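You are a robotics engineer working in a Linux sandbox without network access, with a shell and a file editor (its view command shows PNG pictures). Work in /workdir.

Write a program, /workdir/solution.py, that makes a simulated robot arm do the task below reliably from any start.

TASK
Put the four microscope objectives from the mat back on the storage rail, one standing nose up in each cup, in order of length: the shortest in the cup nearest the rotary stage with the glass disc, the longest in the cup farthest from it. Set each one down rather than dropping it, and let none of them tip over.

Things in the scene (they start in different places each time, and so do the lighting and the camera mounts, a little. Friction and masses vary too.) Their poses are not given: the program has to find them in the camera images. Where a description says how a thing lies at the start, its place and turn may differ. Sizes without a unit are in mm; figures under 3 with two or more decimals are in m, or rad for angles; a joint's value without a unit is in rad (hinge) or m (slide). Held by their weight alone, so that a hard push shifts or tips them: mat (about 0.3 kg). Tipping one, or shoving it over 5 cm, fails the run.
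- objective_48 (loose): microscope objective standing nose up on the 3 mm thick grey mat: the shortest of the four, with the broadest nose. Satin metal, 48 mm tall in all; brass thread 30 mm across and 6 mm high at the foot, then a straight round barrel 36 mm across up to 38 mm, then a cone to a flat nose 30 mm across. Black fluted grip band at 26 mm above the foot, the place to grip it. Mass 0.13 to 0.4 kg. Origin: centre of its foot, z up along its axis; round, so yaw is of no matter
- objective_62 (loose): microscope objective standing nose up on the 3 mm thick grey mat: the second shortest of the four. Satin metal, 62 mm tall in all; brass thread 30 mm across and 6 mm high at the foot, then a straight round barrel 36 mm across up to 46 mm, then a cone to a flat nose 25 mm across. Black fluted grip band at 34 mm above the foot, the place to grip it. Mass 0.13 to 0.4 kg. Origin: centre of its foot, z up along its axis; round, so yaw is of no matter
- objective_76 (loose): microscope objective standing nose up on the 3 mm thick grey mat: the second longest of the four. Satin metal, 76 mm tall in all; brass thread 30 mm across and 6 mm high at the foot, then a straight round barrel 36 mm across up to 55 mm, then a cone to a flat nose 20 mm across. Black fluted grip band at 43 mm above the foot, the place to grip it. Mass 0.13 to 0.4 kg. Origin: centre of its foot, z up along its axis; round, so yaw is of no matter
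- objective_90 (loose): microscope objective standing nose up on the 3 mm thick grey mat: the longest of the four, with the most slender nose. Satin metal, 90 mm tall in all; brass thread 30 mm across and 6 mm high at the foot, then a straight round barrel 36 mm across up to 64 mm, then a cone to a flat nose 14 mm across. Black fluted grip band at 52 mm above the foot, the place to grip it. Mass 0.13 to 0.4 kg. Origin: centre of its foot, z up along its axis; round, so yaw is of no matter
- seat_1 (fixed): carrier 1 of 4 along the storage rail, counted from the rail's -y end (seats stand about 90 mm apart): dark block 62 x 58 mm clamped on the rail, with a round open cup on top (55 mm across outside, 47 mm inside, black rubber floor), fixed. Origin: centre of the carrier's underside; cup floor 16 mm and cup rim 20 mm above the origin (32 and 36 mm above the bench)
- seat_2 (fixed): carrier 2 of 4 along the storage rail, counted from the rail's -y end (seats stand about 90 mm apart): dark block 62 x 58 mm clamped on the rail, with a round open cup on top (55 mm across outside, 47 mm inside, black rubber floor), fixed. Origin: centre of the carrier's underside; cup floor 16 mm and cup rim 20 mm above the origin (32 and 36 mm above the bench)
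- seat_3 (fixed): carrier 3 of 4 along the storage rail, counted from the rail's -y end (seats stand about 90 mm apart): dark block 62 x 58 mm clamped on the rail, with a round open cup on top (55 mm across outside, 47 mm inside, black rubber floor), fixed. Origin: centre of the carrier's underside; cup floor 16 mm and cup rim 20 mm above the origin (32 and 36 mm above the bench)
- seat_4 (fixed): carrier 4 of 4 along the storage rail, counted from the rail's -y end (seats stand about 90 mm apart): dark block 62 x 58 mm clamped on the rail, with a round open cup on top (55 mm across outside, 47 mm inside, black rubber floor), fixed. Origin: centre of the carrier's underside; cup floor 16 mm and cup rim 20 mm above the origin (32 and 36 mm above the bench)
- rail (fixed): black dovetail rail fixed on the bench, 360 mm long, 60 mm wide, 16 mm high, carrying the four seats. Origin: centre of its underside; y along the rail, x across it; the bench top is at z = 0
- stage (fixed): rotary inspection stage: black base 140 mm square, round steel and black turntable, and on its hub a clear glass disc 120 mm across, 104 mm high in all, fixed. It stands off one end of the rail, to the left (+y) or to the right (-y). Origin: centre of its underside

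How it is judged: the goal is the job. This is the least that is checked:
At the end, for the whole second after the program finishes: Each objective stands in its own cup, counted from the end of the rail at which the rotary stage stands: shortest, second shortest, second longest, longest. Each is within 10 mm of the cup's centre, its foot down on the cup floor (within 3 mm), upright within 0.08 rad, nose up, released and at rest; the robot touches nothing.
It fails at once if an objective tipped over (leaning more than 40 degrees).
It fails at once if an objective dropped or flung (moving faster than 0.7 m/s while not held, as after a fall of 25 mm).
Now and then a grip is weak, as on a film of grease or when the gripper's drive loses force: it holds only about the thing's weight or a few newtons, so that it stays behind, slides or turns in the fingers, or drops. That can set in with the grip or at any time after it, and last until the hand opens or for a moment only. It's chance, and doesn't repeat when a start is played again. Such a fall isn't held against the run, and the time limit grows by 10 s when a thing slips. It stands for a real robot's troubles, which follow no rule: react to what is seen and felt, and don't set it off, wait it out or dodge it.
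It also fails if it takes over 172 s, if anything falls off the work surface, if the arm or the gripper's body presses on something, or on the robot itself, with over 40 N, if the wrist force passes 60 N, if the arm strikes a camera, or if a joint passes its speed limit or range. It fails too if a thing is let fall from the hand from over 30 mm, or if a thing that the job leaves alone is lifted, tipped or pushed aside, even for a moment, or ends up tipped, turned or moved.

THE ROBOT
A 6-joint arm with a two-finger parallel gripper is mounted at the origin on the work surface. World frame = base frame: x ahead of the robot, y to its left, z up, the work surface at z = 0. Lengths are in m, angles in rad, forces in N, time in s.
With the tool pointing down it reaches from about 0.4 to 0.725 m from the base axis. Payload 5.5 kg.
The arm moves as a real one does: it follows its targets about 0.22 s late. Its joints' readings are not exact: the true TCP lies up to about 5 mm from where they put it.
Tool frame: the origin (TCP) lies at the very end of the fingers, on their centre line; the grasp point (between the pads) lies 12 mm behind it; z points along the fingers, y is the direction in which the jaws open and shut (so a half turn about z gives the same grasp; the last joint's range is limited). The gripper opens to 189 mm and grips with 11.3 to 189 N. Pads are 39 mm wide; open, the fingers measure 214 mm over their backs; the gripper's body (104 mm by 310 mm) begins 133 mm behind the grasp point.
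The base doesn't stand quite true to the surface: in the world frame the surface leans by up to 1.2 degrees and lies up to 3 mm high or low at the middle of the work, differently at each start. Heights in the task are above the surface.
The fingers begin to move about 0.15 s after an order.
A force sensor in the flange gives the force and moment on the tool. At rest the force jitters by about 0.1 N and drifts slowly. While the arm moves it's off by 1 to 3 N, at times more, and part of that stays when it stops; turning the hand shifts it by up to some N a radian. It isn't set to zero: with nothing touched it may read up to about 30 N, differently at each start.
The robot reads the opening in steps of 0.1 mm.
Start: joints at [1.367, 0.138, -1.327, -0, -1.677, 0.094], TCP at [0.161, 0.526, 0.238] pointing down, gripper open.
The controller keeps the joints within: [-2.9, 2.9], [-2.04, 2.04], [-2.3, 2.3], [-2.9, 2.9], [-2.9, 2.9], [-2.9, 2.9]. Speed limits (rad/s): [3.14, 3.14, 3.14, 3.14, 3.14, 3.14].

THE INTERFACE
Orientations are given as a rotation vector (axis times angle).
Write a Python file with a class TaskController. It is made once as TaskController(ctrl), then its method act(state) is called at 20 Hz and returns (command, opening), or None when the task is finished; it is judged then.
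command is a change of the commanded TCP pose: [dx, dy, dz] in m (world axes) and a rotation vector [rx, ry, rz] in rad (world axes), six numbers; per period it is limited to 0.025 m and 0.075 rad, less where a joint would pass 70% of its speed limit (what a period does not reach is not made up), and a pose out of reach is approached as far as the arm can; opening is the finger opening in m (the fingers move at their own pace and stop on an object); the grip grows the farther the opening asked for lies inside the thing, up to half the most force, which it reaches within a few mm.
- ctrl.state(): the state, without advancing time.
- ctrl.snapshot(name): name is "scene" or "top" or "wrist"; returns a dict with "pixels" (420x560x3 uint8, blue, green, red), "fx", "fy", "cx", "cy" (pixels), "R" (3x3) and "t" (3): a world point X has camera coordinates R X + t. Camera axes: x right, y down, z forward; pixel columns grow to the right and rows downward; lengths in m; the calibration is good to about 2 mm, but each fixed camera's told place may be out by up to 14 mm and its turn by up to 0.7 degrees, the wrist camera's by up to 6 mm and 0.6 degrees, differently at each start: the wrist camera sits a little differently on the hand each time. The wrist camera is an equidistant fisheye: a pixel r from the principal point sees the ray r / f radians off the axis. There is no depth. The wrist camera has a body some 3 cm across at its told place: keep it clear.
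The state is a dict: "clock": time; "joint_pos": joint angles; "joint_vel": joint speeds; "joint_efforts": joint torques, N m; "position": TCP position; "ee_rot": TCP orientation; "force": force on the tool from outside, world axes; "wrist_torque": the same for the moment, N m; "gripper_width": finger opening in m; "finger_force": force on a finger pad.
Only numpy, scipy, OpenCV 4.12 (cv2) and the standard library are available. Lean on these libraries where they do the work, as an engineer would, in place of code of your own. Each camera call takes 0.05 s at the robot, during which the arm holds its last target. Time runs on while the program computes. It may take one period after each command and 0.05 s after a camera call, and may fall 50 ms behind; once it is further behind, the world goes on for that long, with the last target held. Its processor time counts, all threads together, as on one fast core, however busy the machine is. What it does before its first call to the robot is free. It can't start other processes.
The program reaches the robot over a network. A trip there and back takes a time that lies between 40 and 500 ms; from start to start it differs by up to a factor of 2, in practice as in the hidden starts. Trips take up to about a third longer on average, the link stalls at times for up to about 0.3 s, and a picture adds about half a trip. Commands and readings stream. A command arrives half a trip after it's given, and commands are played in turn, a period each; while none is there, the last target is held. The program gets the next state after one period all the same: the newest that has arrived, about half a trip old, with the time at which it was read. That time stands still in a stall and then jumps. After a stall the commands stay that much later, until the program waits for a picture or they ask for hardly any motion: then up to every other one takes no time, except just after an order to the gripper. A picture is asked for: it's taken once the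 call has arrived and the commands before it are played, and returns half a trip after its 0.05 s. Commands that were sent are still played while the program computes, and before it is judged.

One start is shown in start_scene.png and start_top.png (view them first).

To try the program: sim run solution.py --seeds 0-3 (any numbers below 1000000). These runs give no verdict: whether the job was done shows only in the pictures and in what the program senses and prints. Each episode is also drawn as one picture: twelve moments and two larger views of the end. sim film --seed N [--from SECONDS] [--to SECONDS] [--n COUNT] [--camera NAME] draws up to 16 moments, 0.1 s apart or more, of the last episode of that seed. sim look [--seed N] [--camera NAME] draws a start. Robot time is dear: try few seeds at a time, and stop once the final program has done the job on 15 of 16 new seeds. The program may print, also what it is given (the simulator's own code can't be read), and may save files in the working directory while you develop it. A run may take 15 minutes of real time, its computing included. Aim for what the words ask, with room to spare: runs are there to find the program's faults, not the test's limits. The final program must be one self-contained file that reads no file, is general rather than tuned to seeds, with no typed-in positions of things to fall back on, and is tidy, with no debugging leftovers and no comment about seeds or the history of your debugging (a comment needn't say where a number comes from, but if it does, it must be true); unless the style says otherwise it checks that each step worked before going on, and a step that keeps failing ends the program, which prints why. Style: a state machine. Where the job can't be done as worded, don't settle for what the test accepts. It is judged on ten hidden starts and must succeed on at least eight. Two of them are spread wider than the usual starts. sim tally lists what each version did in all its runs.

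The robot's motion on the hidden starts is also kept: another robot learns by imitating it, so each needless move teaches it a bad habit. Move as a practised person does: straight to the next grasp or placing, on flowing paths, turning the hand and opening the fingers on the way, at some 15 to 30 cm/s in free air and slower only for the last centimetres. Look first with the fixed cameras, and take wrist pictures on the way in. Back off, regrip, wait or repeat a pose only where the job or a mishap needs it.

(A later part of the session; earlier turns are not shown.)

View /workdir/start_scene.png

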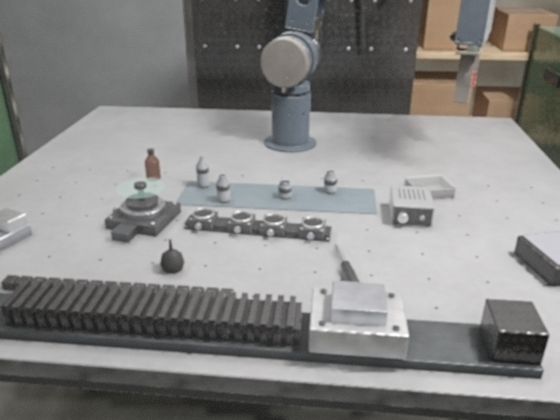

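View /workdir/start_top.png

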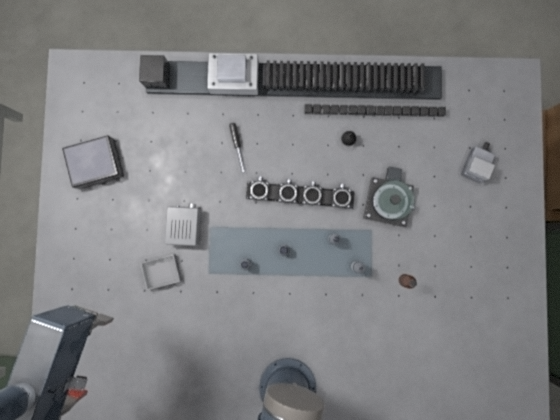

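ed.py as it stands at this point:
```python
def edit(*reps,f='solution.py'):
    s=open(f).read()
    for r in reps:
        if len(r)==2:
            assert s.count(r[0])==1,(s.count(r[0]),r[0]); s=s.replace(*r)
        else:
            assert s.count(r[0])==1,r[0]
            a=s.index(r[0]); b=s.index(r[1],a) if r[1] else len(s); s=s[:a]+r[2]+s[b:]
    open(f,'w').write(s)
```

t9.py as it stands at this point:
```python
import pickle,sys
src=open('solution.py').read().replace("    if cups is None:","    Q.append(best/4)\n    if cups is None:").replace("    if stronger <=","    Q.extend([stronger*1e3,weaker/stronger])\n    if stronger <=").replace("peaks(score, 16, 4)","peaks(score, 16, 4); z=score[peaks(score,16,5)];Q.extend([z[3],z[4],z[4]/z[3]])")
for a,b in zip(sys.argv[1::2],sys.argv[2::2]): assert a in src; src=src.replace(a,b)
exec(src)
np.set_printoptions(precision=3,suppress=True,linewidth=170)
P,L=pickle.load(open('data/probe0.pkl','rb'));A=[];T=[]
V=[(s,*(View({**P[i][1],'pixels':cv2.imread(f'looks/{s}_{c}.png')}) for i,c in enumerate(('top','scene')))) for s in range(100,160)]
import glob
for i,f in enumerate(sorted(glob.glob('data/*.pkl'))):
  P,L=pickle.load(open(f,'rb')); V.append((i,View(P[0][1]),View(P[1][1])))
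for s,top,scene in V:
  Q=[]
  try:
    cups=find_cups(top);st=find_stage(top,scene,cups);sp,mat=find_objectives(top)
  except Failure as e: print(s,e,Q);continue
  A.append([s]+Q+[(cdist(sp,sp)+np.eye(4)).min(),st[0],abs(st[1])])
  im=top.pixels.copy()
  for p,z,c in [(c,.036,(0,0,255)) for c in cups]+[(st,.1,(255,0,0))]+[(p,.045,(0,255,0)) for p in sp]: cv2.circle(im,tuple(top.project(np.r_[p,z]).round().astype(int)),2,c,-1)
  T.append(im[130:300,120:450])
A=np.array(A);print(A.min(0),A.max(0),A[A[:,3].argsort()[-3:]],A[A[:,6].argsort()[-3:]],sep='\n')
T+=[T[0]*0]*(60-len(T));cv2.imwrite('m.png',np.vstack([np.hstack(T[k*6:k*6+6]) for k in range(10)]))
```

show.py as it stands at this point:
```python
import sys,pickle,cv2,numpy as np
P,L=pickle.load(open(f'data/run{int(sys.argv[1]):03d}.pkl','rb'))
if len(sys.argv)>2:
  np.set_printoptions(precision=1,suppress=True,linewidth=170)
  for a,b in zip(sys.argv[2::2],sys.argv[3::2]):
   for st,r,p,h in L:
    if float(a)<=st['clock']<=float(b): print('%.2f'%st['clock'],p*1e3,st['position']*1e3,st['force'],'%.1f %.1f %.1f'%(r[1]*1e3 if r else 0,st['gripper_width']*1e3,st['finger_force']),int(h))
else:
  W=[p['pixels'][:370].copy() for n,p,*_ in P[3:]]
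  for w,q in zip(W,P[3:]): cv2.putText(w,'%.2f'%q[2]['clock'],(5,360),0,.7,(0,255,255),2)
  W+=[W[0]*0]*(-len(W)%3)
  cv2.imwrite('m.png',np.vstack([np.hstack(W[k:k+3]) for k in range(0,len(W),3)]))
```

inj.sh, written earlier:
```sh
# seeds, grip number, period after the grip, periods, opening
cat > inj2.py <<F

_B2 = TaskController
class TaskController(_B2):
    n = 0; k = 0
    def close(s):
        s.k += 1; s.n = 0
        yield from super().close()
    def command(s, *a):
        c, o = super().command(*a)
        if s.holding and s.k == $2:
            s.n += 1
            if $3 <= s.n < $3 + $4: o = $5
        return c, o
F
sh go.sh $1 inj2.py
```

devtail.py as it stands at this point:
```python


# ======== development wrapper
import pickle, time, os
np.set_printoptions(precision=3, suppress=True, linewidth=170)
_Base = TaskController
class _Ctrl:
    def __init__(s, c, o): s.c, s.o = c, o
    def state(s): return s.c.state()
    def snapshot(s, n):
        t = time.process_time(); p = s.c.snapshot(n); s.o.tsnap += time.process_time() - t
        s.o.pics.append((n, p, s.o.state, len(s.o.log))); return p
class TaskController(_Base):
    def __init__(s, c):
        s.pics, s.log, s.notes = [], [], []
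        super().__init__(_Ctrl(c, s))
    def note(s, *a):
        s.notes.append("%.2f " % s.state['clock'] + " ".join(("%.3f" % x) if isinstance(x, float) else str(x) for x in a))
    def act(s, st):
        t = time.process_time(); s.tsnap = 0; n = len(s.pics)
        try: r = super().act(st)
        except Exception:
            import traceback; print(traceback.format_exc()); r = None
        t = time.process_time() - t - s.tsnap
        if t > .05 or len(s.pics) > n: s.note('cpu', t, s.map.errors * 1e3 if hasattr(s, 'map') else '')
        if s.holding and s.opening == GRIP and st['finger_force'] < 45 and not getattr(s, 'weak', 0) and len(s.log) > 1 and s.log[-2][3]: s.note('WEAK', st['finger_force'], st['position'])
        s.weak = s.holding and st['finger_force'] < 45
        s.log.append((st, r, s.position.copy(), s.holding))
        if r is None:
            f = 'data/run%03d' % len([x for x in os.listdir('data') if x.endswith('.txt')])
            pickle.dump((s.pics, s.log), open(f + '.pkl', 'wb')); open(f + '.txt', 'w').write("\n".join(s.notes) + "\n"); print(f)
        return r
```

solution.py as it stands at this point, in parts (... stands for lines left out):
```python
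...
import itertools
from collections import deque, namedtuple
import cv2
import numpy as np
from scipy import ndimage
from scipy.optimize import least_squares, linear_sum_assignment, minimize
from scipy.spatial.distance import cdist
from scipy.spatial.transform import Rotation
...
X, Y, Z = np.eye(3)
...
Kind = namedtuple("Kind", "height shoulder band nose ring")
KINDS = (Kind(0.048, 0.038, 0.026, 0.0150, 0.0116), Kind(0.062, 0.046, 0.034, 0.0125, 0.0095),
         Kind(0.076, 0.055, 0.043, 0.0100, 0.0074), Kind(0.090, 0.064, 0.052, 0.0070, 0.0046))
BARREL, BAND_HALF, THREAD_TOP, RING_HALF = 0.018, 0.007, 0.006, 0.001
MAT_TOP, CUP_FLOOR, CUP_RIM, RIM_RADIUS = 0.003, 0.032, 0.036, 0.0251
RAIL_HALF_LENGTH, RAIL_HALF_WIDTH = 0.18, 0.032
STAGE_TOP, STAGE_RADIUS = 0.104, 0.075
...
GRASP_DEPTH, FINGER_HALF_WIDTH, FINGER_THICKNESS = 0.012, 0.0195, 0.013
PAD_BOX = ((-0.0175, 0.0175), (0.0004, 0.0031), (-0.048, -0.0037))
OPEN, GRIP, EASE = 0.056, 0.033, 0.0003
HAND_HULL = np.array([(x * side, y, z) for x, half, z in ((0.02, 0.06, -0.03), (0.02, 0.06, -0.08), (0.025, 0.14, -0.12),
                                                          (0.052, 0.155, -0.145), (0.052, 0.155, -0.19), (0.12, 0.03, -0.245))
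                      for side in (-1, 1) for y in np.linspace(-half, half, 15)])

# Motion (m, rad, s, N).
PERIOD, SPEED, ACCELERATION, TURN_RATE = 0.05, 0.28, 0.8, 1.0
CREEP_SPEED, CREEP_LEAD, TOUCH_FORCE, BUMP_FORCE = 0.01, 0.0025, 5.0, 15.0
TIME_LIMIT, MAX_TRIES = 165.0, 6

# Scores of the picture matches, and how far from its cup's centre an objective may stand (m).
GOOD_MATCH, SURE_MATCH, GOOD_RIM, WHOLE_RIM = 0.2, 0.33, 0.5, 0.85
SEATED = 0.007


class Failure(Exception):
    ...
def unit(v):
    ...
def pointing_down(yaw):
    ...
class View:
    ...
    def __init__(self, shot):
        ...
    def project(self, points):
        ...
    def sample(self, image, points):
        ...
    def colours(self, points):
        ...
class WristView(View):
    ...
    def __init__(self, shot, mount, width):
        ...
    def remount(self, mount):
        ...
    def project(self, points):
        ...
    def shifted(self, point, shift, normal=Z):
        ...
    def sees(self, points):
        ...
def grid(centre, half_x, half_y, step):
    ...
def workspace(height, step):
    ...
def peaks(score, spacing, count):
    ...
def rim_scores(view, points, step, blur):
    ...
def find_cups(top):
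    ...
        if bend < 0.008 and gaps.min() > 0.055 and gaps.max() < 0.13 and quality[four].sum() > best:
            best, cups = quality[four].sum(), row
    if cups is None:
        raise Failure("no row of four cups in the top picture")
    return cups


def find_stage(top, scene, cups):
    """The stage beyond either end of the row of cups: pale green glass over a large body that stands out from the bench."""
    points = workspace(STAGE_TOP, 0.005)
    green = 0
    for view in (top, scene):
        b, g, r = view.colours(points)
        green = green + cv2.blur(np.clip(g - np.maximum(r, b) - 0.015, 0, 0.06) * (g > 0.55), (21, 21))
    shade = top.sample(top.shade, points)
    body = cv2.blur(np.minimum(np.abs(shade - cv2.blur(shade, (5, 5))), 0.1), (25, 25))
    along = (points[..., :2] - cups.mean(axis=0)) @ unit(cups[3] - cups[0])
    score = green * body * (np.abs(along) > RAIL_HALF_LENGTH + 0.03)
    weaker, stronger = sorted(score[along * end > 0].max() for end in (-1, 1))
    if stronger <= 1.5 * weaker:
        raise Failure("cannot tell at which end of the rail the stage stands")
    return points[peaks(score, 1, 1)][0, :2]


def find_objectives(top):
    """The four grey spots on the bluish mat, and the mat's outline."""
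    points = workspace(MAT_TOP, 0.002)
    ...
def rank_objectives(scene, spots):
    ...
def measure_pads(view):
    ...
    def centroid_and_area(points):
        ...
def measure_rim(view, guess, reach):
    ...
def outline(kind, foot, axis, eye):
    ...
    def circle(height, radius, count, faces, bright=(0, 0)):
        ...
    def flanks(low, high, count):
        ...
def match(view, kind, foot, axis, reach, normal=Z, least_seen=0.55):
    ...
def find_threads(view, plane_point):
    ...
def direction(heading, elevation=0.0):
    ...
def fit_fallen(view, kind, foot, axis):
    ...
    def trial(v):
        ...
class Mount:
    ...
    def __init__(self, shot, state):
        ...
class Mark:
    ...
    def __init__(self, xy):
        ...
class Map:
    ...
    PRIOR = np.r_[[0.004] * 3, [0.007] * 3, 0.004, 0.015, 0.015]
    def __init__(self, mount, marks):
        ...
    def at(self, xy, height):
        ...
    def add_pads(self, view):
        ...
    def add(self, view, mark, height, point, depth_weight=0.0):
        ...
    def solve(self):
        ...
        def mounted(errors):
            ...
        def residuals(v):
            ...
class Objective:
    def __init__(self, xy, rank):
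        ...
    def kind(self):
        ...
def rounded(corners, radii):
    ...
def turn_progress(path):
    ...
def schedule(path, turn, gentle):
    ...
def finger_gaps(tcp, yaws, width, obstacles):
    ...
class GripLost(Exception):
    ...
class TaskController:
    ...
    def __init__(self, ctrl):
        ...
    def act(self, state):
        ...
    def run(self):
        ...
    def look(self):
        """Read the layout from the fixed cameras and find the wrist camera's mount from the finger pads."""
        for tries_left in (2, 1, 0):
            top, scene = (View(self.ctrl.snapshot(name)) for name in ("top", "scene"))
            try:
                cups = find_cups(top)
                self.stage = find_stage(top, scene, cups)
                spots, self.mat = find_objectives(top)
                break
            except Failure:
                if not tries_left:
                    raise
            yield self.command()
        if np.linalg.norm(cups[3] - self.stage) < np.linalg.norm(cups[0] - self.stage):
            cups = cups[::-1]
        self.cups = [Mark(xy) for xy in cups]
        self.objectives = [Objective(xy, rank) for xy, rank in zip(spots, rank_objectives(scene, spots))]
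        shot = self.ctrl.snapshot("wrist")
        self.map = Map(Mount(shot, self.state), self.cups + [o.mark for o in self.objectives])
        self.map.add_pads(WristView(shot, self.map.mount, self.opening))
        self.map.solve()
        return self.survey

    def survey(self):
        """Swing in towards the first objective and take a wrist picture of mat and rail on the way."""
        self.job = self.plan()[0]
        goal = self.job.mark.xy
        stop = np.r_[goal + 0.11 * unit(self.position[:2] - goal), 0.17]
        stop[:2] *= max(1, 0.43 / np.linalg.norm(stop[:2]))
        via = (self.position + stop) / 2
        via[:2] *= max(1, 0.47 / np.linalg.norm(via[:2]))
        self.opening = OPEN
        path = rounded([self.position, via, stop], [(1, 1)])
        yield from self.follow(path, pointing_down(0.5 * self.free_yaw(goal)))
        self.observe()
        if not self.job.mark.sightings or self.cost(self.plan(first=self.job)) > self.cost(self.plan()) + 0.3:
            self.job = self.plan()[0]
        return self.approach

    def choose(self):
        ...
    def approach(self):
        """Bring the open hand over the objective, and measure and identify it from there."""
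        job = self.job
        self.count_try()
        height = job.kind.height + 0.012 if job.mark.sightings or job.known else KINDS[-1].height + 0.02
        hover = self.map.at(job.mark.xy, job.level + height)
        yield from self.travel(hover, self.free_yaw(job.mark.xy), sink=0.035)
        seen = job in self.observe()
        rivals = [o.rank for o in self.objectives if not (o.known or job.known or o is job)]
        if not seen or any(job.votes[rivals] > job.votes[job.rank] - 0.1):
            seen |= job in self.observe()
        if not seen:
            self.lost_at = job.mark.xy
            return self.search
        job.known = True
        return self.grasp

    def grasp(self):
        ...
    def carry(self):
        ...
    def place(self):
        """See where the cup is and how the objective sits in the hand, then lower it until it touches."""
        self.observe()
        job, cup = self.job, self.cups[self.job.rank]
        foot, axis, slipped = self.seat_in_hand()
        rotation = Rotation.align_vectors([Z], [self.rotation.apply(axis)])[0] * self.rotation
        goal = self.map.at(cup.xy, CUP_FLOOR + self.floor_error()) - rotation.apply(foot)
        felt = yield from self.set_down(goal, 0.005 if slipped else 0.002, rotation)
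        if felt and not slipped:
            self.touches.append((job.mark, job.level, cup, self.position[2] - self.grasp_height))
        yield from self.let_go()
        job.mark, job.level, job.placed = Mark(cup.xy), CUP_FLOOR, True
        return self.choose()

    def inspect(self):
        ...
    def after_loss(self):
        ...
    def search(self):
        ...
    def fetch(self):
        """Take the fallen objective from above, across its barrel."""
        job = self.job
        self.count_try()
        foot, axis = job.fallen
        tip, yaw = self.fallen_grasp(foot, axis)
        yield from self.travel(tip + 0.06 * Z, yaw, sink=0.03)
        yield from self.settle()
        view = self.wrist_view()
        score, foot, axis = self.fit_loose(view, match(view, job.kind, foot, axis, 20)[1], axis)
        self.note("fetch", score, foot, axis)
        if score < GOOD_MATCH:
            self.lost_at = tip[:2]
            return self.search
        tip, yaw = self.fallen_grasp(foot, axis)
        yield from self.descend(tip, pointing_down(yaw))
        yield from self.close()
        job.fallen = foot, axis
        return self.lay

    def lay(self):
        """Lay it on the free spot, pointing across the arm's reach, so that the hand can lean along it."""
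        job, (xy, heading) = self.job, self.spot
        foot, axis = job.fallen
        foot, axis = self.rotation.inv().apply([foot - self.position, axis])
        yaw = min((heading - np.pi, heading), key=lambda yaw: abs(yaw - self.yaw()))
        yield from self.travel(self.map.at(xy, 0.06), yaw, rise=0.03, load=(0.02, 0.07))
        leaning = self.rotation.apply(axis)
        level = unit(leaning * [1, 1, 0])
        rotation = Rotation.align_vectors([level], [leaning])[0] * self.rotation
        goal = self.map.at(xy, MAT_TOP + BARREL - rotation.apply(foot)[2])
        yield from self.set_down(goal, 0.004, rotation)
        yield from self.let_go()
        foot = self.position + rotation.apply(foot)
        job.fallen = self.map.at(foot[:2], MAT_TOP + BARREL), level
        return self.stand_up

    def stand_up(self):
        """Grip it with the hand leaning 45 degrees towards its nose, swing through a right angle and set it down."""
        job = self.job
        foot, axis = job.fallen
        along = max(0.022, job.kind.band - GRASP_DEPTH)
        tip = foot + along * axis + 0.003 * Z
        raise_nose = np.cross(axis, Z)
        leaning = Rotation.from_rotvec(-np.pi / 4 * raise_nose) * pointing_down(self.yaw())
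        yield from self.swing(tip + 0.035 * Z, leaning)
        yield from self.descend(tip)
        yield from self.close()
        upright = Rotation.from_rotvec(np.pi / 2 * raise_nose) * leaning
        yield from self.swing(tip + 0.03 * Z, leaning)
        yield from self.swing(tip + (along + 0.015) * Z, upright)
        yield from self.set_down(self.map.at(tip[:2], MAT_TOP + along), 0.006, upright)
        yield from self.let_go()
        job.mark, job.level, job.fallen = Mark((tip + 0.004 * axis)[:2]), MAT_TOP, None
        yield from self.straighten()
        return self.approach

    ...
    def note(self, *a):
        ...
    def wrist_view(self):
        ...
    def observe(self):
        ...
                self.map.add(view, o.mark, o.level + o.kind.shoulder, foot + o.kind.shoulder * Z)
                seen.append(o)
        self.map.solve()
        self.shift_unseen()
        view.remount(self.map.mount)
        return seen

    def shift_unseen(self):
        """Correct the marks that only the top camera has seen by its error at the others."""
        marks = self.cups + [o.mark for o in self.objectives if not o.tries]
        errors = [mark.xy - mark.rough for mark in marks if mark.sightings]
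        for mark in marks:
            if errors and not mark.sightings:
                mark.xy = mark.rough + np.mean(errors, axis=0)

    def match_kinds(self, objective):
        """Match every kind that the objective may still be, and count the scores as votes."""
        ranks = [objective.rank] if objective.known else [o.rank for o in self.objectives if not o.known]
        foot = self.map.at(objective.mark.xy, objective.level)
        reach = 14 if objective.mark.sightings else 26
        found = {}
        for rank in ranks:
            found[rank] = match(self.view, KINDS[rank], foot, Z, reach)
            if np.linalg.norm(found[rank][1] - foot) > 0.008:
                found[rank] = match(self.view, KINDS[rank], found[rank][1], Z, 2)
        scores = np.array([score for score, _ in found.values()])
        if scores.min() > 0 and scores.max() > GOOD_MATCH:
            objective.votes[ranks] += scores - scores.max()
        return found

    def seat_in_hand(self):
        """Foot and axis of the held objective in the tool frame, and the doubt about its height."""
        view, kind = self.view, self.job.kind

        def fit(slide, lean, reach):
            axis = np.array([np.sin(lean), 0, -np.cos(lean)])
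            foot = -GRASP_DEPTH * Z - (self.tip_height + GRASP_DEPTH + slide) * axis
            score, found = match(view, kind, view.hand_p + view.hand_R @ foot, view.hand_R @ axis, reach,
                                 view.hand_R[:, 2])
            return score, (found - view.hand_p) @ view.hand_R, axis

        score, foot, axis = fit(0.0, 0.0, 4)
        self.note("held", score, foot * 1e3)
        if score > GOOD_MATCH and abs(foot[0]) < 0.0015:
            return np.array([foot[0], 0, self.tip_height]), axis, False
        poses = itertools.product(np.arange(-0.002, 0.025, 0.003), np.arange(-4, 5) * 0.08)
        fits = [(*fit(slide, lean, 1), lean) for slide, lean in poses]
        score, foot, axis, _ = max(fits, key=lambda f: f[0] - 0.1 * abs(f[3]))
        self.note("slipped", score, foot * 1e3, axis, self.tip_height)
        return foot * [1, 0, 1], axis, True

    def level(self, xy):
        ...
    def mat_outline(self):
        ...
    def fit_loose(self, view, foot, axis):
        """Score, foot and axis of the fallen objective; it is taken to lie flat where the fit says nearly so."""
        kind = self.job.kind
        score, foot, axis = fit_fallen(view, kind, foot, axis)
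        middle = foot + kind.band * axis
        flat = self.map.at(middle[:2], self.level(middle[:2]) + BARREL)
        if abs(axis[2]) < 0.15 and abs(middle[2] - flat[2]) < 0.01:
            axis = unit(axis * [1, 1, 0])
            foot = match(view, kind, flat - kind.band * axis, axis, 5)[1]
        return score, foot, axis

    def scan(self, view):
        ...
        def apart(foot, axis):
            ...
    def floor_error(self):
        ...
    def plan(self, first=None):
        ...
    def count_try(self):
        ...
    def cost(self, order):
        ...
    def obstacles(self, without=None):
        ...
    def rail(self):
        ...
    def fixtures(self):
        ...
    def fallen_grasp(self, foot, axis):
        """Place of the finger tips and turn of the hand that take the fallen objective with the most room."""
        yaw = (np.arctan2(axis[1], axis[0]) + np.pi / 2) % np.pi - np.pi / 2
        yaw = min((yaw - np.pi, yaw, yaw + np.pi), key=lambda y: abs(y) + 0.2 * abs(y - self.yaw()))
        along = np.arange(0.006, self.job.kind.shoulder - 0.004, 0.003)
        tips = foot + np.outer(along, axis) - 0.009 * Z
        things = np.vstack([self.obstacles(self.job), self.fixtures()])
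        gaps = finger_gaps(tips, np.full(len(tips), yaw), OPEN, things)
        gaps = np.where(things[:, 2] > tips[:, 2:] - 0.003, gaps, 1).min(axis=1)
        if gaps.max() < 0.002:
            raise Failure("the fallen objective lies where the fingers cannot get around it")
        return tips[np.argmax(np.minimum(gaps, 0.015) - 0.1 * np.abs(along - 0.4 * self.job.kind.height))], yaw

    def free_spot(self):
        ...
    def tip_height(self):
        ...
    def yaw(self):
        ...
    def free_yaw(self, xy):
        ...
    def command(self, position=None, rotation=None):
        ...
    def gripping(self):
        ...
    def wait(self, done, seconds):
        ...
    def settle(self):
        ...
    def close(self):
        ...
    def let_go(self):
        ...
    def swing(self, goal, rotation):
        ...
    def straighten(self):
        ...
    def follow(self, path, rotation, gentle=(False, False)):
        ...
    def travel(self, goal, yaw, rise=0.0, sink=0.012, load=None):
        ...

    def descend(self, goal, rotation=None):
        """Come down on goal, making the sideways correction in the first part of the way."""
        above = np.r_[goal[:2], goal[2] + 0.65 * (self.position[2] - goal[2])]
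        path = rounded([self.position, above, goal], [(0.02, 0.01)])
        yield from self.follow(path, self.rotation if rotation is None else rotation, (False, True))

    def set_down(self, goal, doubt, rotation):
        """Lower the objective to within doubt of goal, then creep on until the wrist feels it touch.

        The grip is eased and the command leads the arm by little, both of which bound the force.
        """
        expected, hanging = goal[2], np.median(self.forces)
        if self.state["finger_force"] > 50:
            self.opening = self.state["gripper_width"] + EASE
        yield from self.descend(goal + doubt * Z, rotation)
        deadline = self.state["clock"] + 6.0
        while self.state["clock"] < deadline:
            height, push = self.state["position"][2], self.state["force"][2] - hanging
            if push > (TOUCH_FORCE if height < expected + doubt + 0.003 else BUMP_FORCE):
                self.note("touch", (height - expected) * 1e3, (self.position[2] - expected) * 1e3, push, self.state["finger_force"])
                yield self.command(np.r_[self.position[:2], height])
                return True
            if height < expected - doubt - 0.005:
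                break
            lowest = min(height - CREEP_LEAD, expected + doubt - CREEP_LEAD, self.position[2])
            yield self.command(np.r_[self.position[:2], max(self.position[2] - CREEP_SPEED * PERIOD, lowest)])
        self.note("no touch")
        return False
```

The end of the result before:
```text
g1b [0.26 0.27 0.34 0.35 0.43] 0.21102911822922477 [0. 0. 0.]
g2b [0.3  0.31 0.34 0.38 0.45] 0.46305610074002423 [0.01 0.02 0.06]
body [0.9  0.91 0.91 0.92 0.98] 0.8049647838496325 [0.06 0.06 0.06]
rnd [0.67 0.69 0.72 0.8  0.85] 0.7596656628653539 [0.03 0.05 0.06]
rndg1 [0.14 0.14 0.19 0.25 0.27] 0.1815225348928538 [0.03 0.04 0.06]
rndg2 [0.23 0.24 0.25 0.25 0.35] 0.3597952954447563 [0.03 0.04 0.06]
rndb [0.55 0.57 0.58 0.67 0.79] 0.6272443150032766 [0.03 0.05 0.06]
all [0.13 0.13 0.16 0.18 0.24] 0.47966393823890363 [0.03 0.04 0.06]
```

```bash
cd /workdir; python3 - <<'E'
from ed import edit
edit(("def find_stage(","    along = (points",'''def find_stage(top, scene, cups):
    """The stage beyond either end of the row of cups: pale green glass over a body of concentric edges."""
    points = workspace(STAGE_TOP, 0.005)
    green = 0.01
    for view in (top, scene):
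        b, g, r = view.colours(points)
        green = green + cv2.blur(np.clip(g - r, 0, 0.15) * (g > 0.5) * (b - g < (g - r) / 2), (21, 21))
    shade = top.sample(top.shade, points)
    detail = cv2.blur(np.minimum(np.abs(shade - cv2.blur(shade, (5, 5))), 0.1), (25, 25))
    gx, gy = np.gradient(shade)
    x, y, _ = np.moveaxis(grid(np.zeros(3), 0.06, 0.06, 0.005), 2, 0)
    radial = np.exp(2j * np.arctan2(y, x)) * (np.abs(np.hypot(x, y) - 0.036) < 0.026)
    edges = (gx + 1j * gy) ** 2 / (gx * gx + gy * gy + 0.04 ** 2)
    roundness = sum(cv2.filter2D(np.float32(part(edges)), -1, np.float32(part(radial))) for part in (np.real, np.imag))
'''),
("score = green * body *","score = green * detail * roundness *"))
E
python3 t9.py; sh inj.sh 157-157 2 33 99 0.042; sh inj.sh 124-124 1 16 2 0.0365;  sh inj.sh 125-125 3 27 99 0.042; cat data/run01[0-2].txt | grep -v -e 'obj . False' -e cpu
```

```text
[  0.      0.714 743.515   0.025   0.355   0.055   0.09    0.06    0.485   0.28 ]
[ 159.       0.892 2453.428    0.239    0.858    0.223    0.513    0.124    0.655    0.485]
[[ 104.       0.881 1992.307    0.156    0.522    0.188    0.361    0.074    0.545    0.37 ]
 [ 139.       0.855 1221.382    0.183    0.508    0.066    0.13     0.119    0.555    0.36 ]
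 [ 102.       0.865 1042.928    0.239    0.49     0.161    0.329    0.107    0.6      0.365]]
[[ 104.       0.881 1992.307    0.156    0.522    0.188    0.361    0.074    0.545    0.37 ]
 [ 110.       0.842 1741.337    0.128    0.49     0.193    0.395    0.076    0.5      0.395]
 [ 151.       0.817 1249.308    0.07     0.435    0.223    0.513    0.065    0.57     0.32 ]]
seed 157: ran (61.9 s, 0.84 s of it while the program computed)
  peaks (forces smoothed over 0.04 s; joint_speed as a share of its limit): {'wrist_N': 22.37, 'joint_speed': 0.41}
  printed:
    Lost the grip in state 'place'.
    Done: the four objectives stand in their cups.
    data/run010
seed 157 drawn, picture: /workdir/pics/film_19_157.png
1 run
seed 124: ran (40.23 s)
  peaks (forces smoothed over 0.04 s; joint_speed as a share of its limit): {'wrist_N': 18.96, 'joint_speed': 0.25}
  printed:
    Lost the grip in state 'carry'.
    Lost the grip in state 'carry'.
    Done: the four objectives stand in their cups.
    data/run011
seed 124 drawn, picture: /workdir/pics/film_20_124.png
1 run
seed 125: stopped at 27.77 s: the force at the wrist passed 60 N (27.77 s, 0.51 s of it while the program computed)
  peaks (forces smoothed over 0.04 s; joint_speed as a share of its limit): {'wrist_N': 62.49, 'joint_speed': 0.41}
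  printed:
    Lost the grip in state 'carry'.
seed 125 drawn, picture: /workdir/pics/film_21_125.png
1 run
2.42 obj 3 True {3: 0.43, 2: 0.24, 0: 0.15, 1: 0.16} [-0.274 -0.261 -0.187  0.03 ] [ 6.381 14.958]
2.42 travel [0.32  0.313 0.17 ] [0.393 0.24  0.105] 0.170 0 0.000
3.51 obj 3 True {3: 0.44, 2: 0.22, 0: 0.23, 1: 0.21} [-0.484 -0.484 -0.404  0.03 ] [ 0.405 -0.06 ]
5.09 travel [0.393 0.24  0.042] [0.715 0.111 0.093] 0.106 0 0.000
7.19 held 0.438 [-0.586  0.814 40.59 ]
8.28 touch 2.779 -0.500 10.762 15.968
8.68 travel [0.71  0.116 0.076] [ 0.47  -0.166  0.115] 0.158 0 -0.087
10.72 obj 2 True {2: 0.51, 0: 0.22, 1: 0.31} [-0.286 -0.204  0.03   0.   ] [ 1.241 -2.438]
12.36 travel [ 0.471 -0.169  0.037] [0.697 0.027 0.091] 0.103 0 0.000
14.26 held 0.020 [-2.382  1.788 31.897]
14.26 slipped 0.023 [ 9.65  -0.119 31.61 ] [-0.238  0.    -0.971] 0.032
14.26 WEAK 0.000 [ 0.664 -0.005  0.106]
14.76 LOST [0.697 0.026 0.093] 0.042 0.445
14.76 travel [0.697 0.027 0.088] [0.667 0.026 0.16 ] 0.172 0 0.000
16.31 thread [0.752 0.045 0.034] (0.6780560970306396, array([0.751, 0.041, 0.026]), array([0.971, 0.238, 0.   ]))
16.31 thread [ 0.54  -0.019  0.034] (0.0, array([ 0.516, -0.039,  0.023]), array([-0.643,  0.766,  0.   ]))
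16.31 scan [(0.3592112132481166, array([ 0.694, -0.057,  0.039]), array([0., 0., 1.])), (0.3574730736868722, array([ 0.694, -0.057,  0.039]), array([0., 0., 1.])), (0.34958727700369696, array([ 0.693, -0.055,  0.038]), array([0., 0., 1.])), (0.6780560970306396, array([0.751, 0.041, 0.026]), array([0.971, 0.238, 0.   ]))]
16.31 travel [0.667 0.026 0.16 ] [0.783 0.049 0.077] 0.160 0 0.240
18.90 fetch 0.385 [0.751 0.037 0.026] [0.97  0.244 0.   ]
20.48 travel [0.781 0.044 0.017] [0.406 0.001 0.061] 0.185 0 1.574
25.07 touch 1.475 -0.901 9.659 12.666
35.12 touch -2.158 -4.571 8.291 19.127
37.62 travel [0.406 0.002 0.127] [0.406 0.006 0.092] 0.127 0 0.000
39.62 obj 2 True {2: 0.54} [-0.286 -0.204  0.03   0.   ] [-1.519  1.992]
41.18 travel [0.405 0.008 0.035] [0.697 0.028 0.091] 0.103 0 0.000
43.09 held 0.497 [ 0.122  0.154 31.726]
44.59 touch 0.194 -2.281 9.239 15.916
44.99 travel [0.697 0.028 0.068] [0.411 0.14  0.077] 0.144 0 0.000
46.83 obj 1 True {0: 0.35, 1: 0.38} [-0.426  0.03  -0.477 -0.549] [ 0.302 -0.569]
48.42 travel [0.412 0.14  0.025] [ 0.684 -0.064  0.082] 0.094 0 0.000
48.67 WEAK 38.461 [0.412 0.14  0.026]
50.47 held 0.365 [ 0.577  0.609 22.707]
51.95 touch 0.025 -2.358 6.090 35.272
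52.34 travel [ 0.683 -0.064  0.059] [ 0.416 -0.121  0.064] 0.123 0 0.000
54.00 obj 0 True {0: 0.48} [ 0.03  -0.616 -0.23   0.   ] [ 0.46  -0.043]
55.55 travel [ 0.416 -0.121  0.018] [ 0.671 -0.15   0.074] 0.086 0 0.000
57.25 held 0.403 [ 0.481  0.039 14.737]
58.75 touch 0.060 -2.404 7.773 15.914
59.15 travel [ 0.67  -0.15   0.051] [ 0.6   -0.084  0.16 ] 0.172 0 0.000
60.29 inspect 3 0.341 [ 0.906 -0.582  0.   ]
60.29 inspect 2 0.366 [ 0.193 -1.354 -0.   ]
60.29 inspect 0 0.513 [ 0.133  0.659 -0.   ]
60.29 inspect 1 0.454 [-0.357  0.031 -0.   ]
2.59 obj 0 True {2: 0.26, 0: 0.36, 3: 0.21, 1: 0.29} [ 0.03  -0.071 -0.093 -0.146] [-2.555 -0.232]
2.59 travel [0.377 0.241 0.17 ] [0.417 0.159 0.064] 0.170 0 0.000
3.81 obj 0 True {2: 0.15, 0: 0.45, 3: 0.09, 1: 0.29} [ 0.03  -0.239 -0.395 -0.512] [-2.042  1.798]
5.28 travel [0.417 0.161 0.023] [ 0.63  -0.028  0.07 ] 0.082 0 0.000
5.53 WEAK 8.850 [0.418 0.161 0.024]
6.12 LOST [0.42  0.159 0.06 ] 0.033 0.000
6.12 travel [0.474 0.111 0.082] [0.417 0.161 0.069] 0.104 0 0.000
6.92 obj 0 True {0: 0.36} [ 0.03  -0.239 -0.395 -0.512] [-3.869 -1.505]
8.43 travel [0.414 0.16  0.023] [ 0.63  -0.028  0.07 ] 0.082 0 0.000
8.68 WEAK 7.546 [0.414 0.16  0.024]
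9.28 LOST [0.417 0.157 0.062] 0.033 0.000
9.28 travel [0.472 0.109 0.082] [0.414 0.16  0.069] 0.104 0 0.000
10.08 obj 0 True {0: 0.37} [ 0.03  -0.239 -0.395 -0.512] [-3.115 -1.284]
11.61 travel [0.41  0.158 0.023] [ 0.63  -0.028  0.07 ] 0.082 0 0.000
13.40 held 0.320 [-0.63  -0.011 15.645]
15.12 touch -0.949 -3.339 7.127 16.061
15.53 travel [ 0.631 -0.028  0.046] [ 0.453 -0.206  0.113] 0.148 0 0.000
17.23 obj 1 True {2: 0.27, 3: 0.26, 1: 0.53} [ 0.     0.03  -0.262 -0.265] [1.164 1.94 ]
18.96 travel [ 0.455 -0.204  0.026] [0.62  0.054 0.078] 0.130 0 0.000
21.00 held 0.295 [-0.476 -0.156 22.884]
22.92 touch -1.805 -4.218 5.422 16.034
23.32 travel [0.62  0.054 0.053] [0.42  0.048 0.096] 0.131 0 0.000
24.77 obj 2 True {2: 0.48, 3: 0.28} [-0.559 -1.047  0.03  -1.411] [ 0.169 -0.095]
26.33 travel [0.42  0.048 0.039] [0.609 0.143 0.088] 0.100 0 0.000
27.93 held 0.307 [ 0.457  0.314 31.743]
29.56 touch -0.190 -2.630 8.128 16.098
29.96 travel [0.608 0.142 0.064] [ 0.439 -0.035  0.108] 0.143 0 0.000
31.56 obj 3 True {3: 0.4} [-0.336 -0.741 -0.792  0.03 ] [0.456 0.373]
33.29 travel [ 0.439 -0.035  0.046] [0.597 0.237 0.098] 0.111 0.040 0.000
35.29 held 0.274 [ 0.922 -0.201 40.766]
36.99 touch -0.867 -3.306 8.041 16.073
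37.40 travel [0.596 0.237 0.074] [0.525 0.169 0.16 ] 0.172 0 0.000
38.50 inspect 2 0.594 [ 0.888  0.13  -0.   ]
38.50 inspect 0 0.384 [0.284 0.961 0.   ]
38.50 inspect 3 0.474 [ 0.889 -0.013 -0.   ]
38.50 inspect 1 0.470 [ 1.378  0.804 -0.   ]
```

```bash
cd /workdir; sim film --seed 125 --from 20.3 --to 27.8 --n 12; sim film --seed 125 --from 22 --to 27.8 --n 12 --camera wrist;  python3 show.py 10 6.8 8.7; python3 show.py 10; ls pics | grep part
```

```text
picture: /workdir/pics/part_1_125.png
picture: /workdir/pics/part_2_125.png
6.84 [685.9 123.  104.6] [586.9 164.3 109.7] [-6.4 -0.6 -9.1] 33.0 35.0 83.6 1
6.89 [696.  119.  103.5] [599.8 159.1 109.7] [-6.2 -1.3 -8.5] 33.0 35.0 83.6 1
6.93 [704.1 115.7 101.8] [610.7 154.8 109.8] [-5.7 -1.5 -8.9] 33.0 35.0 83.6 1
6.99 [710.2 113.3  99.7] [625.8 148.7 109.8] [-6.4 -2.  -7.7] 33.0 35.0 83.6 1
7.03 [714.  111.8  96.9] [636.7 144.3 109.8] [-7.6 -1.1 -8.4] 33.0 35.0 83.6 1
7.09 [715.4 111.2  94.4] [651.7 138.3 109.7] [-6.3 -1.7 -8.4] 33.0 35.0 83.6 1
7.14 [715.5 111.2  93.4] [664.  133.3 109.3] [-4.9 -1.  -7.8] 33.0 35.0 83.6 1
7.19 [715.  111.7  92.8] [675.5 128.6 108.6] [-4.2 -1.3 -6.8] 35.3 35.0 83.6 1
7.47 [713.6 112.9  90.9] [710.7 113.1  99.3] [-5.2 -2.5 -8.9] 35.3 35.0 83.6 1
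7.53 [711.9 114.5  87.6] [712.7 112.3  97.8] [-5.6 -2.3 -8.5] 35.3 35.0 83.6 1
7.58 [710.7 115.5  84.3] [713.8 111.9  96.8] [-5.8 -1.9 -8. ] 35.3 35.0 83.6 1
7.62 [710.2 116.   81.4] [714.4 111.7  96.1] [-6.1 -1.9 -7.3] 35.3 35.0 83.6 1
7.67 [710.  116.2  79.2] [714.6 111.6  95.4] [-5.4 -1.9 -7.1] 35.3 35.0 83.6 1
7.72 [709.9 116.3  77.4] [714.5 111.6  95.1] [-6.7 -2.6 -8.8] 35.3 35.5 26.7 1
7.78 [709.9 116.3  76.2] [714.7 111.6  95. ] [-7.1 -2.2 -7.1] 35.3 35.6 17.0 1
7.83 [709.9 116.3  75.5] [715.3 111.8  93.7] [-4.9 -2.5 -5.7] 35.3 35.6 16.0 1
7.88 [709.9 116.3  75. ] [714.8 112.1  90.4] [-5.2 -2.1 -7.4] 35.3 35.6 15.9 1
7.92 [709.9 116.3  74.5] [713.6 112.6  86.8] [-5.8 -1.6 -9.1] 35.3 35.6 15.9 1
7.97 [709.9 116.3  74. ] [712.6 113.2  83.9] [-5.9 -2.1 -8.9] 35.3 35.6 15.9 1
8.03 [709.9 116.3  73.5] [711.8 113.8  81.5] [-6.4 -2.2 -8.4] 35.3 35.6 15.9 1
8.07 [709.9 116.3  73. ] [711.3 114.4  79.7] [-6.6 -1.5 -8.7] 35.3 35.6 15.9 1
8.12 [709.9 116.3  73. ] [710.9 114.8  78.3] [-6.4 -1.3 -8.2] 35.3 35.6 15.9 1
8.18 [709.9 116.3  73. ] [710.6 115.2  77.3] [-5.9 -1.8 -8.3] 35.3 35.6 15.9 1
8.22 [709.9 116.3  73. ] [710.5 115.5  76.5] [-5.8 -1.7 -8.4] 35.3 35.6 15.9 1
8.28 [709.9 116.3  76.3] [710.5 115.7  76.3] [-7.  -3.3  3. ] 35.3 35.6 16.0 1
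8.32 [709.9 116.3  76.3] [710.6 115.8  76.2] [-8.5 -3.8  8.9] 41.0 35.6 16.0 0
8.38 [709.9 116.3  76.3] [710.6 115.8  76.2] [-9.5 -4.  12.3] 46.0 35.6 16.0 0
8.43 [709.9 116.3  76.3] [710.7 115.8  76.2] [-9.9 -3.8 14.6] 51.0 35.6 16.0 0
8.47 [709.9 116.3  76.3] [710.8 115.9  76.2] [-9.6 -3.9 13.1] 56.0 35.6 15.9 0
8.53 [709.9 116.3  76.3] [710.8 115.9  76.2] [-8.7 -3.8  9.4] 56.0 35.6 15.9 0
8.57 [709.9 116.3  76.3] [710.8 115.9  76.2] [-8.5 -3.7  7.5] 56.0 35.6 15.9 0
8.62 [709.9 116.3  76.3] [710.7 116.   76.1] [-5.6 -2.4 -7.7] 56.0 37.4 0.0 0
8.68 [709.9 116.3  77.3] [710.7 116.1  76.2] [-5.6 -1.7 -6.1] 56.0 41.5 0.0 0
part_0_7.png
part_1_125.png
part_2_125.png
```

View /workdir/pics/part_2_125.png

View /workdir/pics/film_21_125.png

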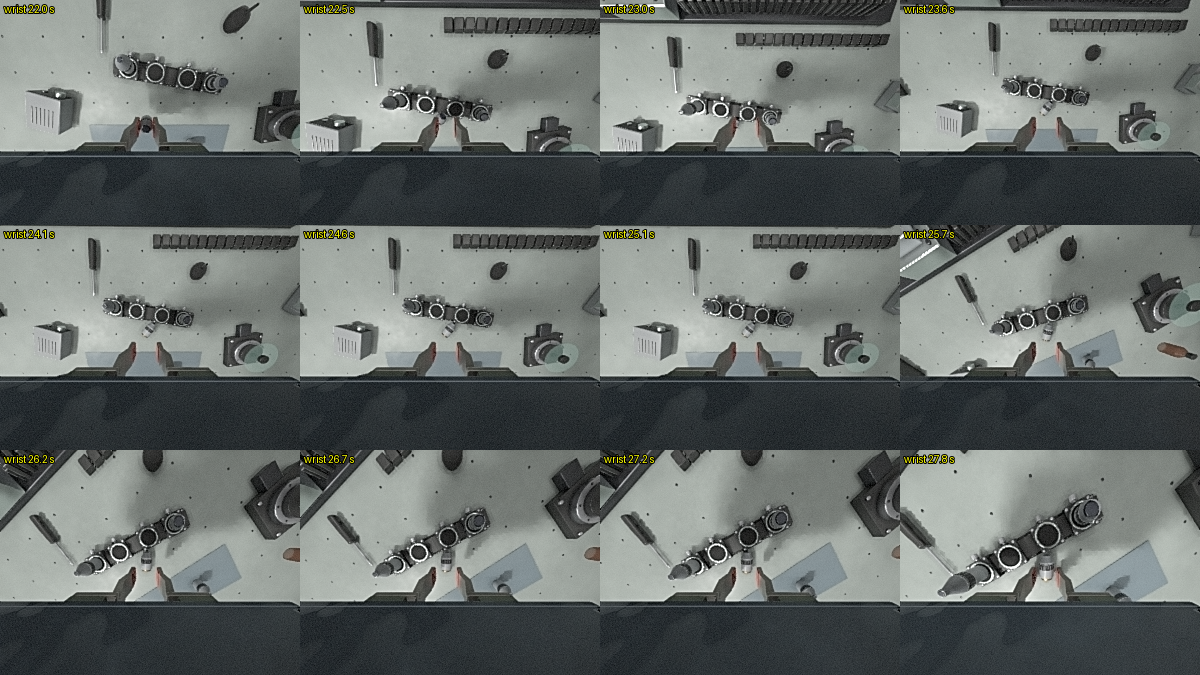

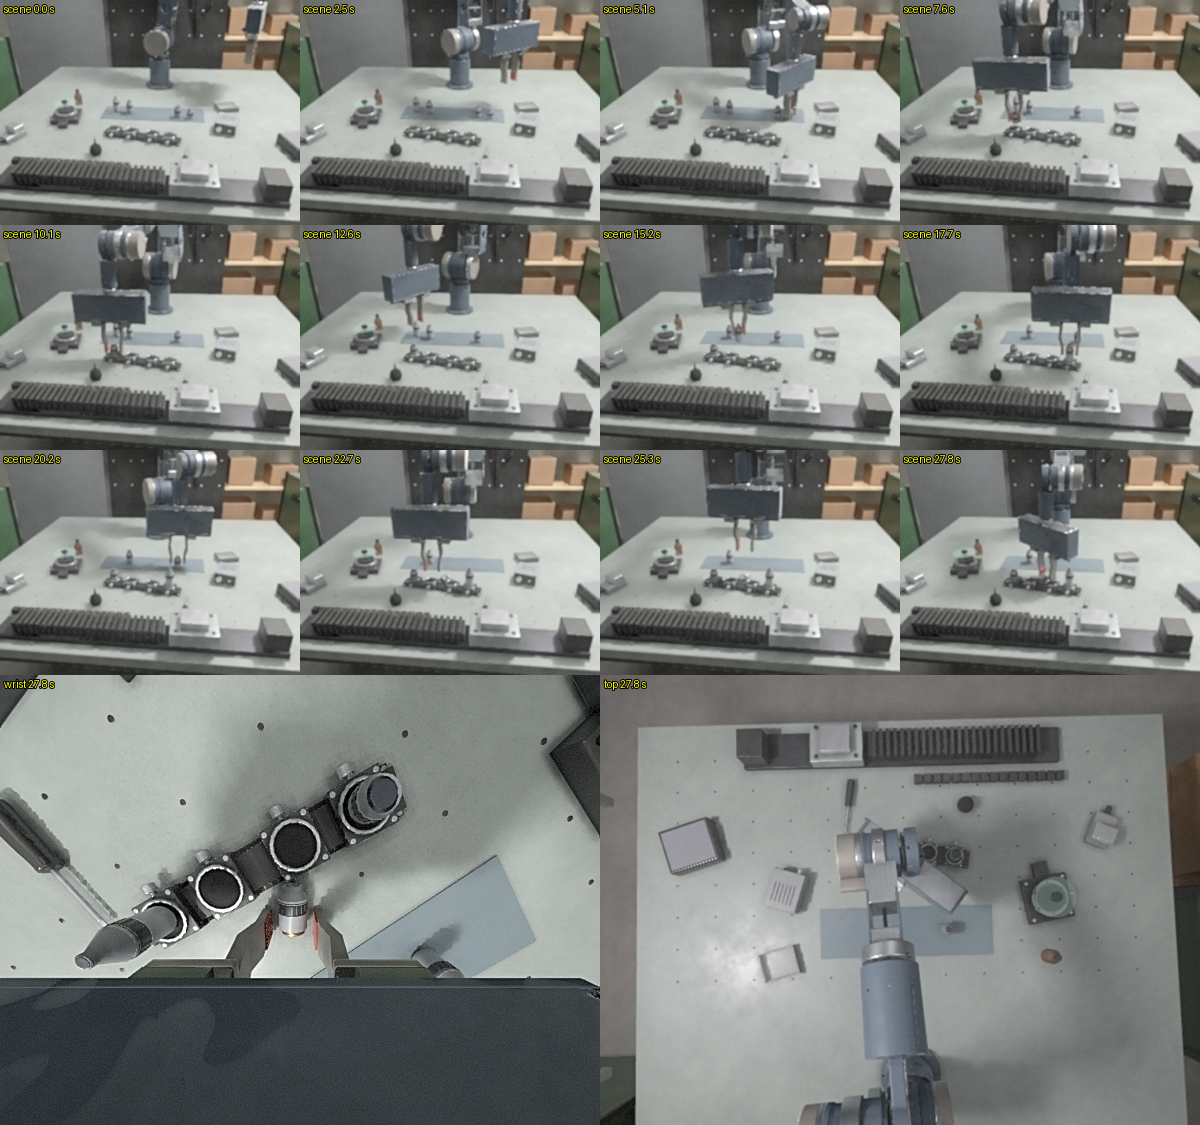

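```bash
cd /workdir; python3 - <<'E'
from ed import edit
edit(
("        score, foot, axis = self.fit_loose(view, match(view, job.kind, foot, axis, 20)[1], axis)\n",'''        axes = Rotation.from_euler("z", np.linspace(-0.15, 0.15, 7)[:, None]).apply(axis)
        score, foot, axis = max(((*match(view, job.kind, foot, a, 16), a) for a in axes), key=lambda fit: fit[0])
'''),
("        if abs(axis[2]) < 0.15 and abs(middle[2] - flat[2]) < 0.01:","        if abs(axis[2]) < 0.15 and middle[2] < flat[2] + 0.012 or middle[2] < flat[2]:"),
("        tips = foot + np.outer(along, axis) - 0.009 * Z\n","        tips = foot + np.outer(along, axis) - 0.009 * Z\n        tips[:, 2] = np.maximum(tips[:, 2], self.map.at(foot[:2], 0.009 + FINGER_HALF_WIDTH * abs(axis[2]))[2])\n"),
("    def shift_unseen(self):","    def match_kinds",'''    def shift_unseen(self):
        """Correct the marks that only the top camera has seen by its error at the others, best those of their own sort."""
        standing = [o.mark for o in self.objectives if not o.known]
        for marks in (self.cups, standing):
            seen = [mark for mark in marks if mark.sightings] or [mark for mark in self.map.marks[:8] if mark.sightings]
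            for mark in marks:
                if seen and not mark.sightings:
                    mark.xy = mark.rough + np.mean([other.xy - other.rough for other in seen], axis=0)

'''),
("self.map.marks[:8] if","self.first_marks if"),
("        self.map = Map(Mount(shot, self.state), self.cups + [o.mark for o in self.objectives])","        self.first_marks = self.cups + [o.mark for o in self.objectives]\n        self.map = Map(Mount(shot, self.state), self.first_marks)"),
("        self.observe()\n        job, cup","        rotation = Rotation.align_vectors([Z]",'''        job, cup = self.job, self.cups[self.job.rank]
        for _ in range(3):
            self.observe()
            foot, axis, doubt = self.seat_in_hand()
            if any(mark.sightings for mark in self.cups) and doubt < HEIGHT_UNKNOWN:
                break
            yield from self.settle()
        if not any(mark.sightings for mark in self.cups):
            raise Failure("the wrist camera does not see the cups")
'''),
("0.005 if slipped else 0.002, rotation)\n        if felt and not slipped:","doubt, rotation)\n        if felt and doubt == HEIGHT_KNOWN:"),
("            return np.array([foot[0], 0, self.tip_height]), axis, False","            return np.array([foot[0], 0, self.tip_height]), axis, HEIGHT_KNOWN"),
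("        return foot * [1, 0, 1], axis, True","        if score < GOOD_MATCH:\n            return self.tip_height * Z, -Z, HEIGHT_UNKNOWN\n        return foot * [1, 0, 1], axis, HEIGHT_ROUGH"),
("TIME_LIMIT, MAX_TRIES","HEIGHT_KNOWN, HEIGHT_ROUGH, HEIGHT_UNKNOWN = 0.002, 0.005, 0.018  # doubt about where a held foot is\nTIME_LIMIT, MAX_TRIES"),
("set_down(goal, 0.004, rotation)","set_down(goal, HEIGHT_ROUGH, rotation)"),("along), 0.006, upright)","along), HEIGHT_ROUGH, upright)"),
("self.state[\"clock\"] + 6.0","self.state[\"clock\"] + 10.0"),
("if height < expected - doubt - 0.005:","if height < expected - 0.008:"),
)
edit(("        s.pics, s.log, s.notes = [], [], []\n","        s.pics, s.log, s.notes = [], [], []\n        for k in range(13, 999):\n            s.f = 'data/run%03d' % k\n            try: s.out = open(s.f + '.txt', 'x', buffering=1); break\n            except FileExistsError: pass\n        print(s.f)\n"),
("for x in a))\n","for x in a)); s.out.write(s.notes[-1] + '\\n')\n"),
("            f = 'data/run%03d' % len","        return r","            pickle.dump((s.pics, s.log), open(s.f + '.pkl', 'wb'))\n"),f='devtail.py')
E
sh inj.sh 125-125 3 27 99 0.042; sh inj.sh 20-21 2 14 3 0.0362; cat data/run01[3-5].txt | grep -v -e 'obj . ' -e cpu -e travel
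```

```text
seed 125: ran (61.51 s, 0.51 s of it while the program computed)
  peaks (forces smoothed over 0.04 s; joint_speed as a share of its limit): {'wrist_N': 23.93, 'joint_speed': 0.41}
  printed:
    data/run013
    Lost the grip in state 'carry'.
    Done: the four objectives stand in their cups.
seed 125 drawn, picture: /workdir/pics/film_22_125.png
1 run
seed 20: ran (39.71 s)
  peaks (forces smoothed over 0.04 s; joint_speed as a share of its limit): {'wrist_N': 22.66, 'joint_speed': 0.28}
  printed:
    data/run014
    Lost the grip in state 'carry'.
    Done: the four objectives stand in their cups.
seed 21: ran (40.81 s, 0.05 s of it while the program computed)
  peaks (forces smoothed over 0.04 s; joint_speed as a share of its limit): {'wrist_N': 22.68, 'joint_speed': 0.3}
  printed:
    data/run015
    Lost the grip in state 'carry'.
    Done: the four objectives stand in their cups.
seed 20 drawn, picture: /workdir/pics/film_24_20.png
seed 21 drawn, picture: /workdir/pics/film_24_21.png
2 run
7.39 held 0.399 [ 0.775 -0.032 13.175]
9.35 touch -2.049 -4.496 5.928 15.936
15.62 held 0.459 [-0.945  0.081 41.054]
17.23 touch -0.343 -2.726 8.633 16.044
22.40 WEAK 0.000 [0.608 0.004 0.095]
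22.50 LOST [ 0.628 -0.015  0.096] 0.042 0.000
24.25 thread [ 0.597 -0.007  0.031] (0.6347826980962986, array([ 0.593, -0.009,  0.021]), array([ 0.792, -0.611, -0.   ]))
24.25 scan [(0.6347826980962986, array([ 0.593, -0.009,  0.021]), array([ 0.792, -0.611, -0.   ]))]
26.62 fetch 0.269 [ 0.594 -0.008  0.021] [ 0.792 -0.611  0.   ]
31.88 touch 0.775 -1.642 9.724 17.034
41.98 touch -2.556 -4.988 8.984 17.447
49.83 held 0.400 [ 0.258  0.236 22.678]
51.40 touch -0.138 -2.455 6.400 15.958
56.82 held 0.450 [-0.016  0.444 31.752]
58.38 touch 0.047 -2.427 9.324 15.971
59.88 inspect 3 0.466 [ 1.79  -1.181  0.   ]
59.88 inspect 2 0.616 [ 0.801 -0.317 -0.   ]
59.88 inspect 1 0.543 [0.766 0.742 0.   ]
59.88 inspect 0 0.578 [ 1.13   1.231 -0.   ]
7.63 held 0.519 [ 0.548 -0.125 31.698]
9.36 touch -0.048 -2.470 6.792 16.157
14.38 WEAK 5.501 [ 0.45  -0.159  0.104]
14.54 LOST [ 0.476 -0.146  0.112] 0.034 0.000
20.56 held 0.378 [ 0.381 -0.708 40.551]
22.14 touch 0.404 -2.080 6.175 16.354
27.57 held 0.376 [ 0.502 -0.181 22.715]
29.27 touch 0.199 -2.279 6.261 16.265
34.40 held 0.361 [ 0.713  0.081 14.734]
36.33 touch 0.135 -2.342 9.686 16.265
37.97 inspect 2 0.442 [-0.187  0.595  0.   ]
37.97 inspect 1 0.532 [-0.047  0.1   -0.   ]
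37.97 inspect 0 0.593 [ 0.083 -0.12  -0.   ]
37.97 inspect 3 0.418 [0.069 1.332 0.   ]
8.07 held 0.507 [ 0.027 -0.303 32.163]
10.28 touch -1.795 -4.269 8.370 16.055
15.03 WEAK 24.028 [ 0.449 -0.055  0.104]
15.20 LOST [ 0.471 -0.073  0.114] 0.034 0.000
21.68 held 0.479 [ 0.054 -0.222 40.856]
23.25 touch 0.613 -1.871 5.855 15.911
28.61 held 0.467 [ 0.184 -0.325 22.716]
30.16 touch 0.596 -1.897 6.263 16.140
35.53 held 0.378 [ 0.334 -0.319 14.716]
37.35 touch 0.002 -2.464 8.349 16.095
39.04 inspect 3 0.440 [1.246 1.933 0.   ]
39.04 inspect 1 0.541 [1.045 0.814 0.   ]
39.04 inspect 2 0.578 [1.275 1.014 0.   ]
39.04 inspect 0 0.461 [ 0.626 -0.107  0.   ]
```

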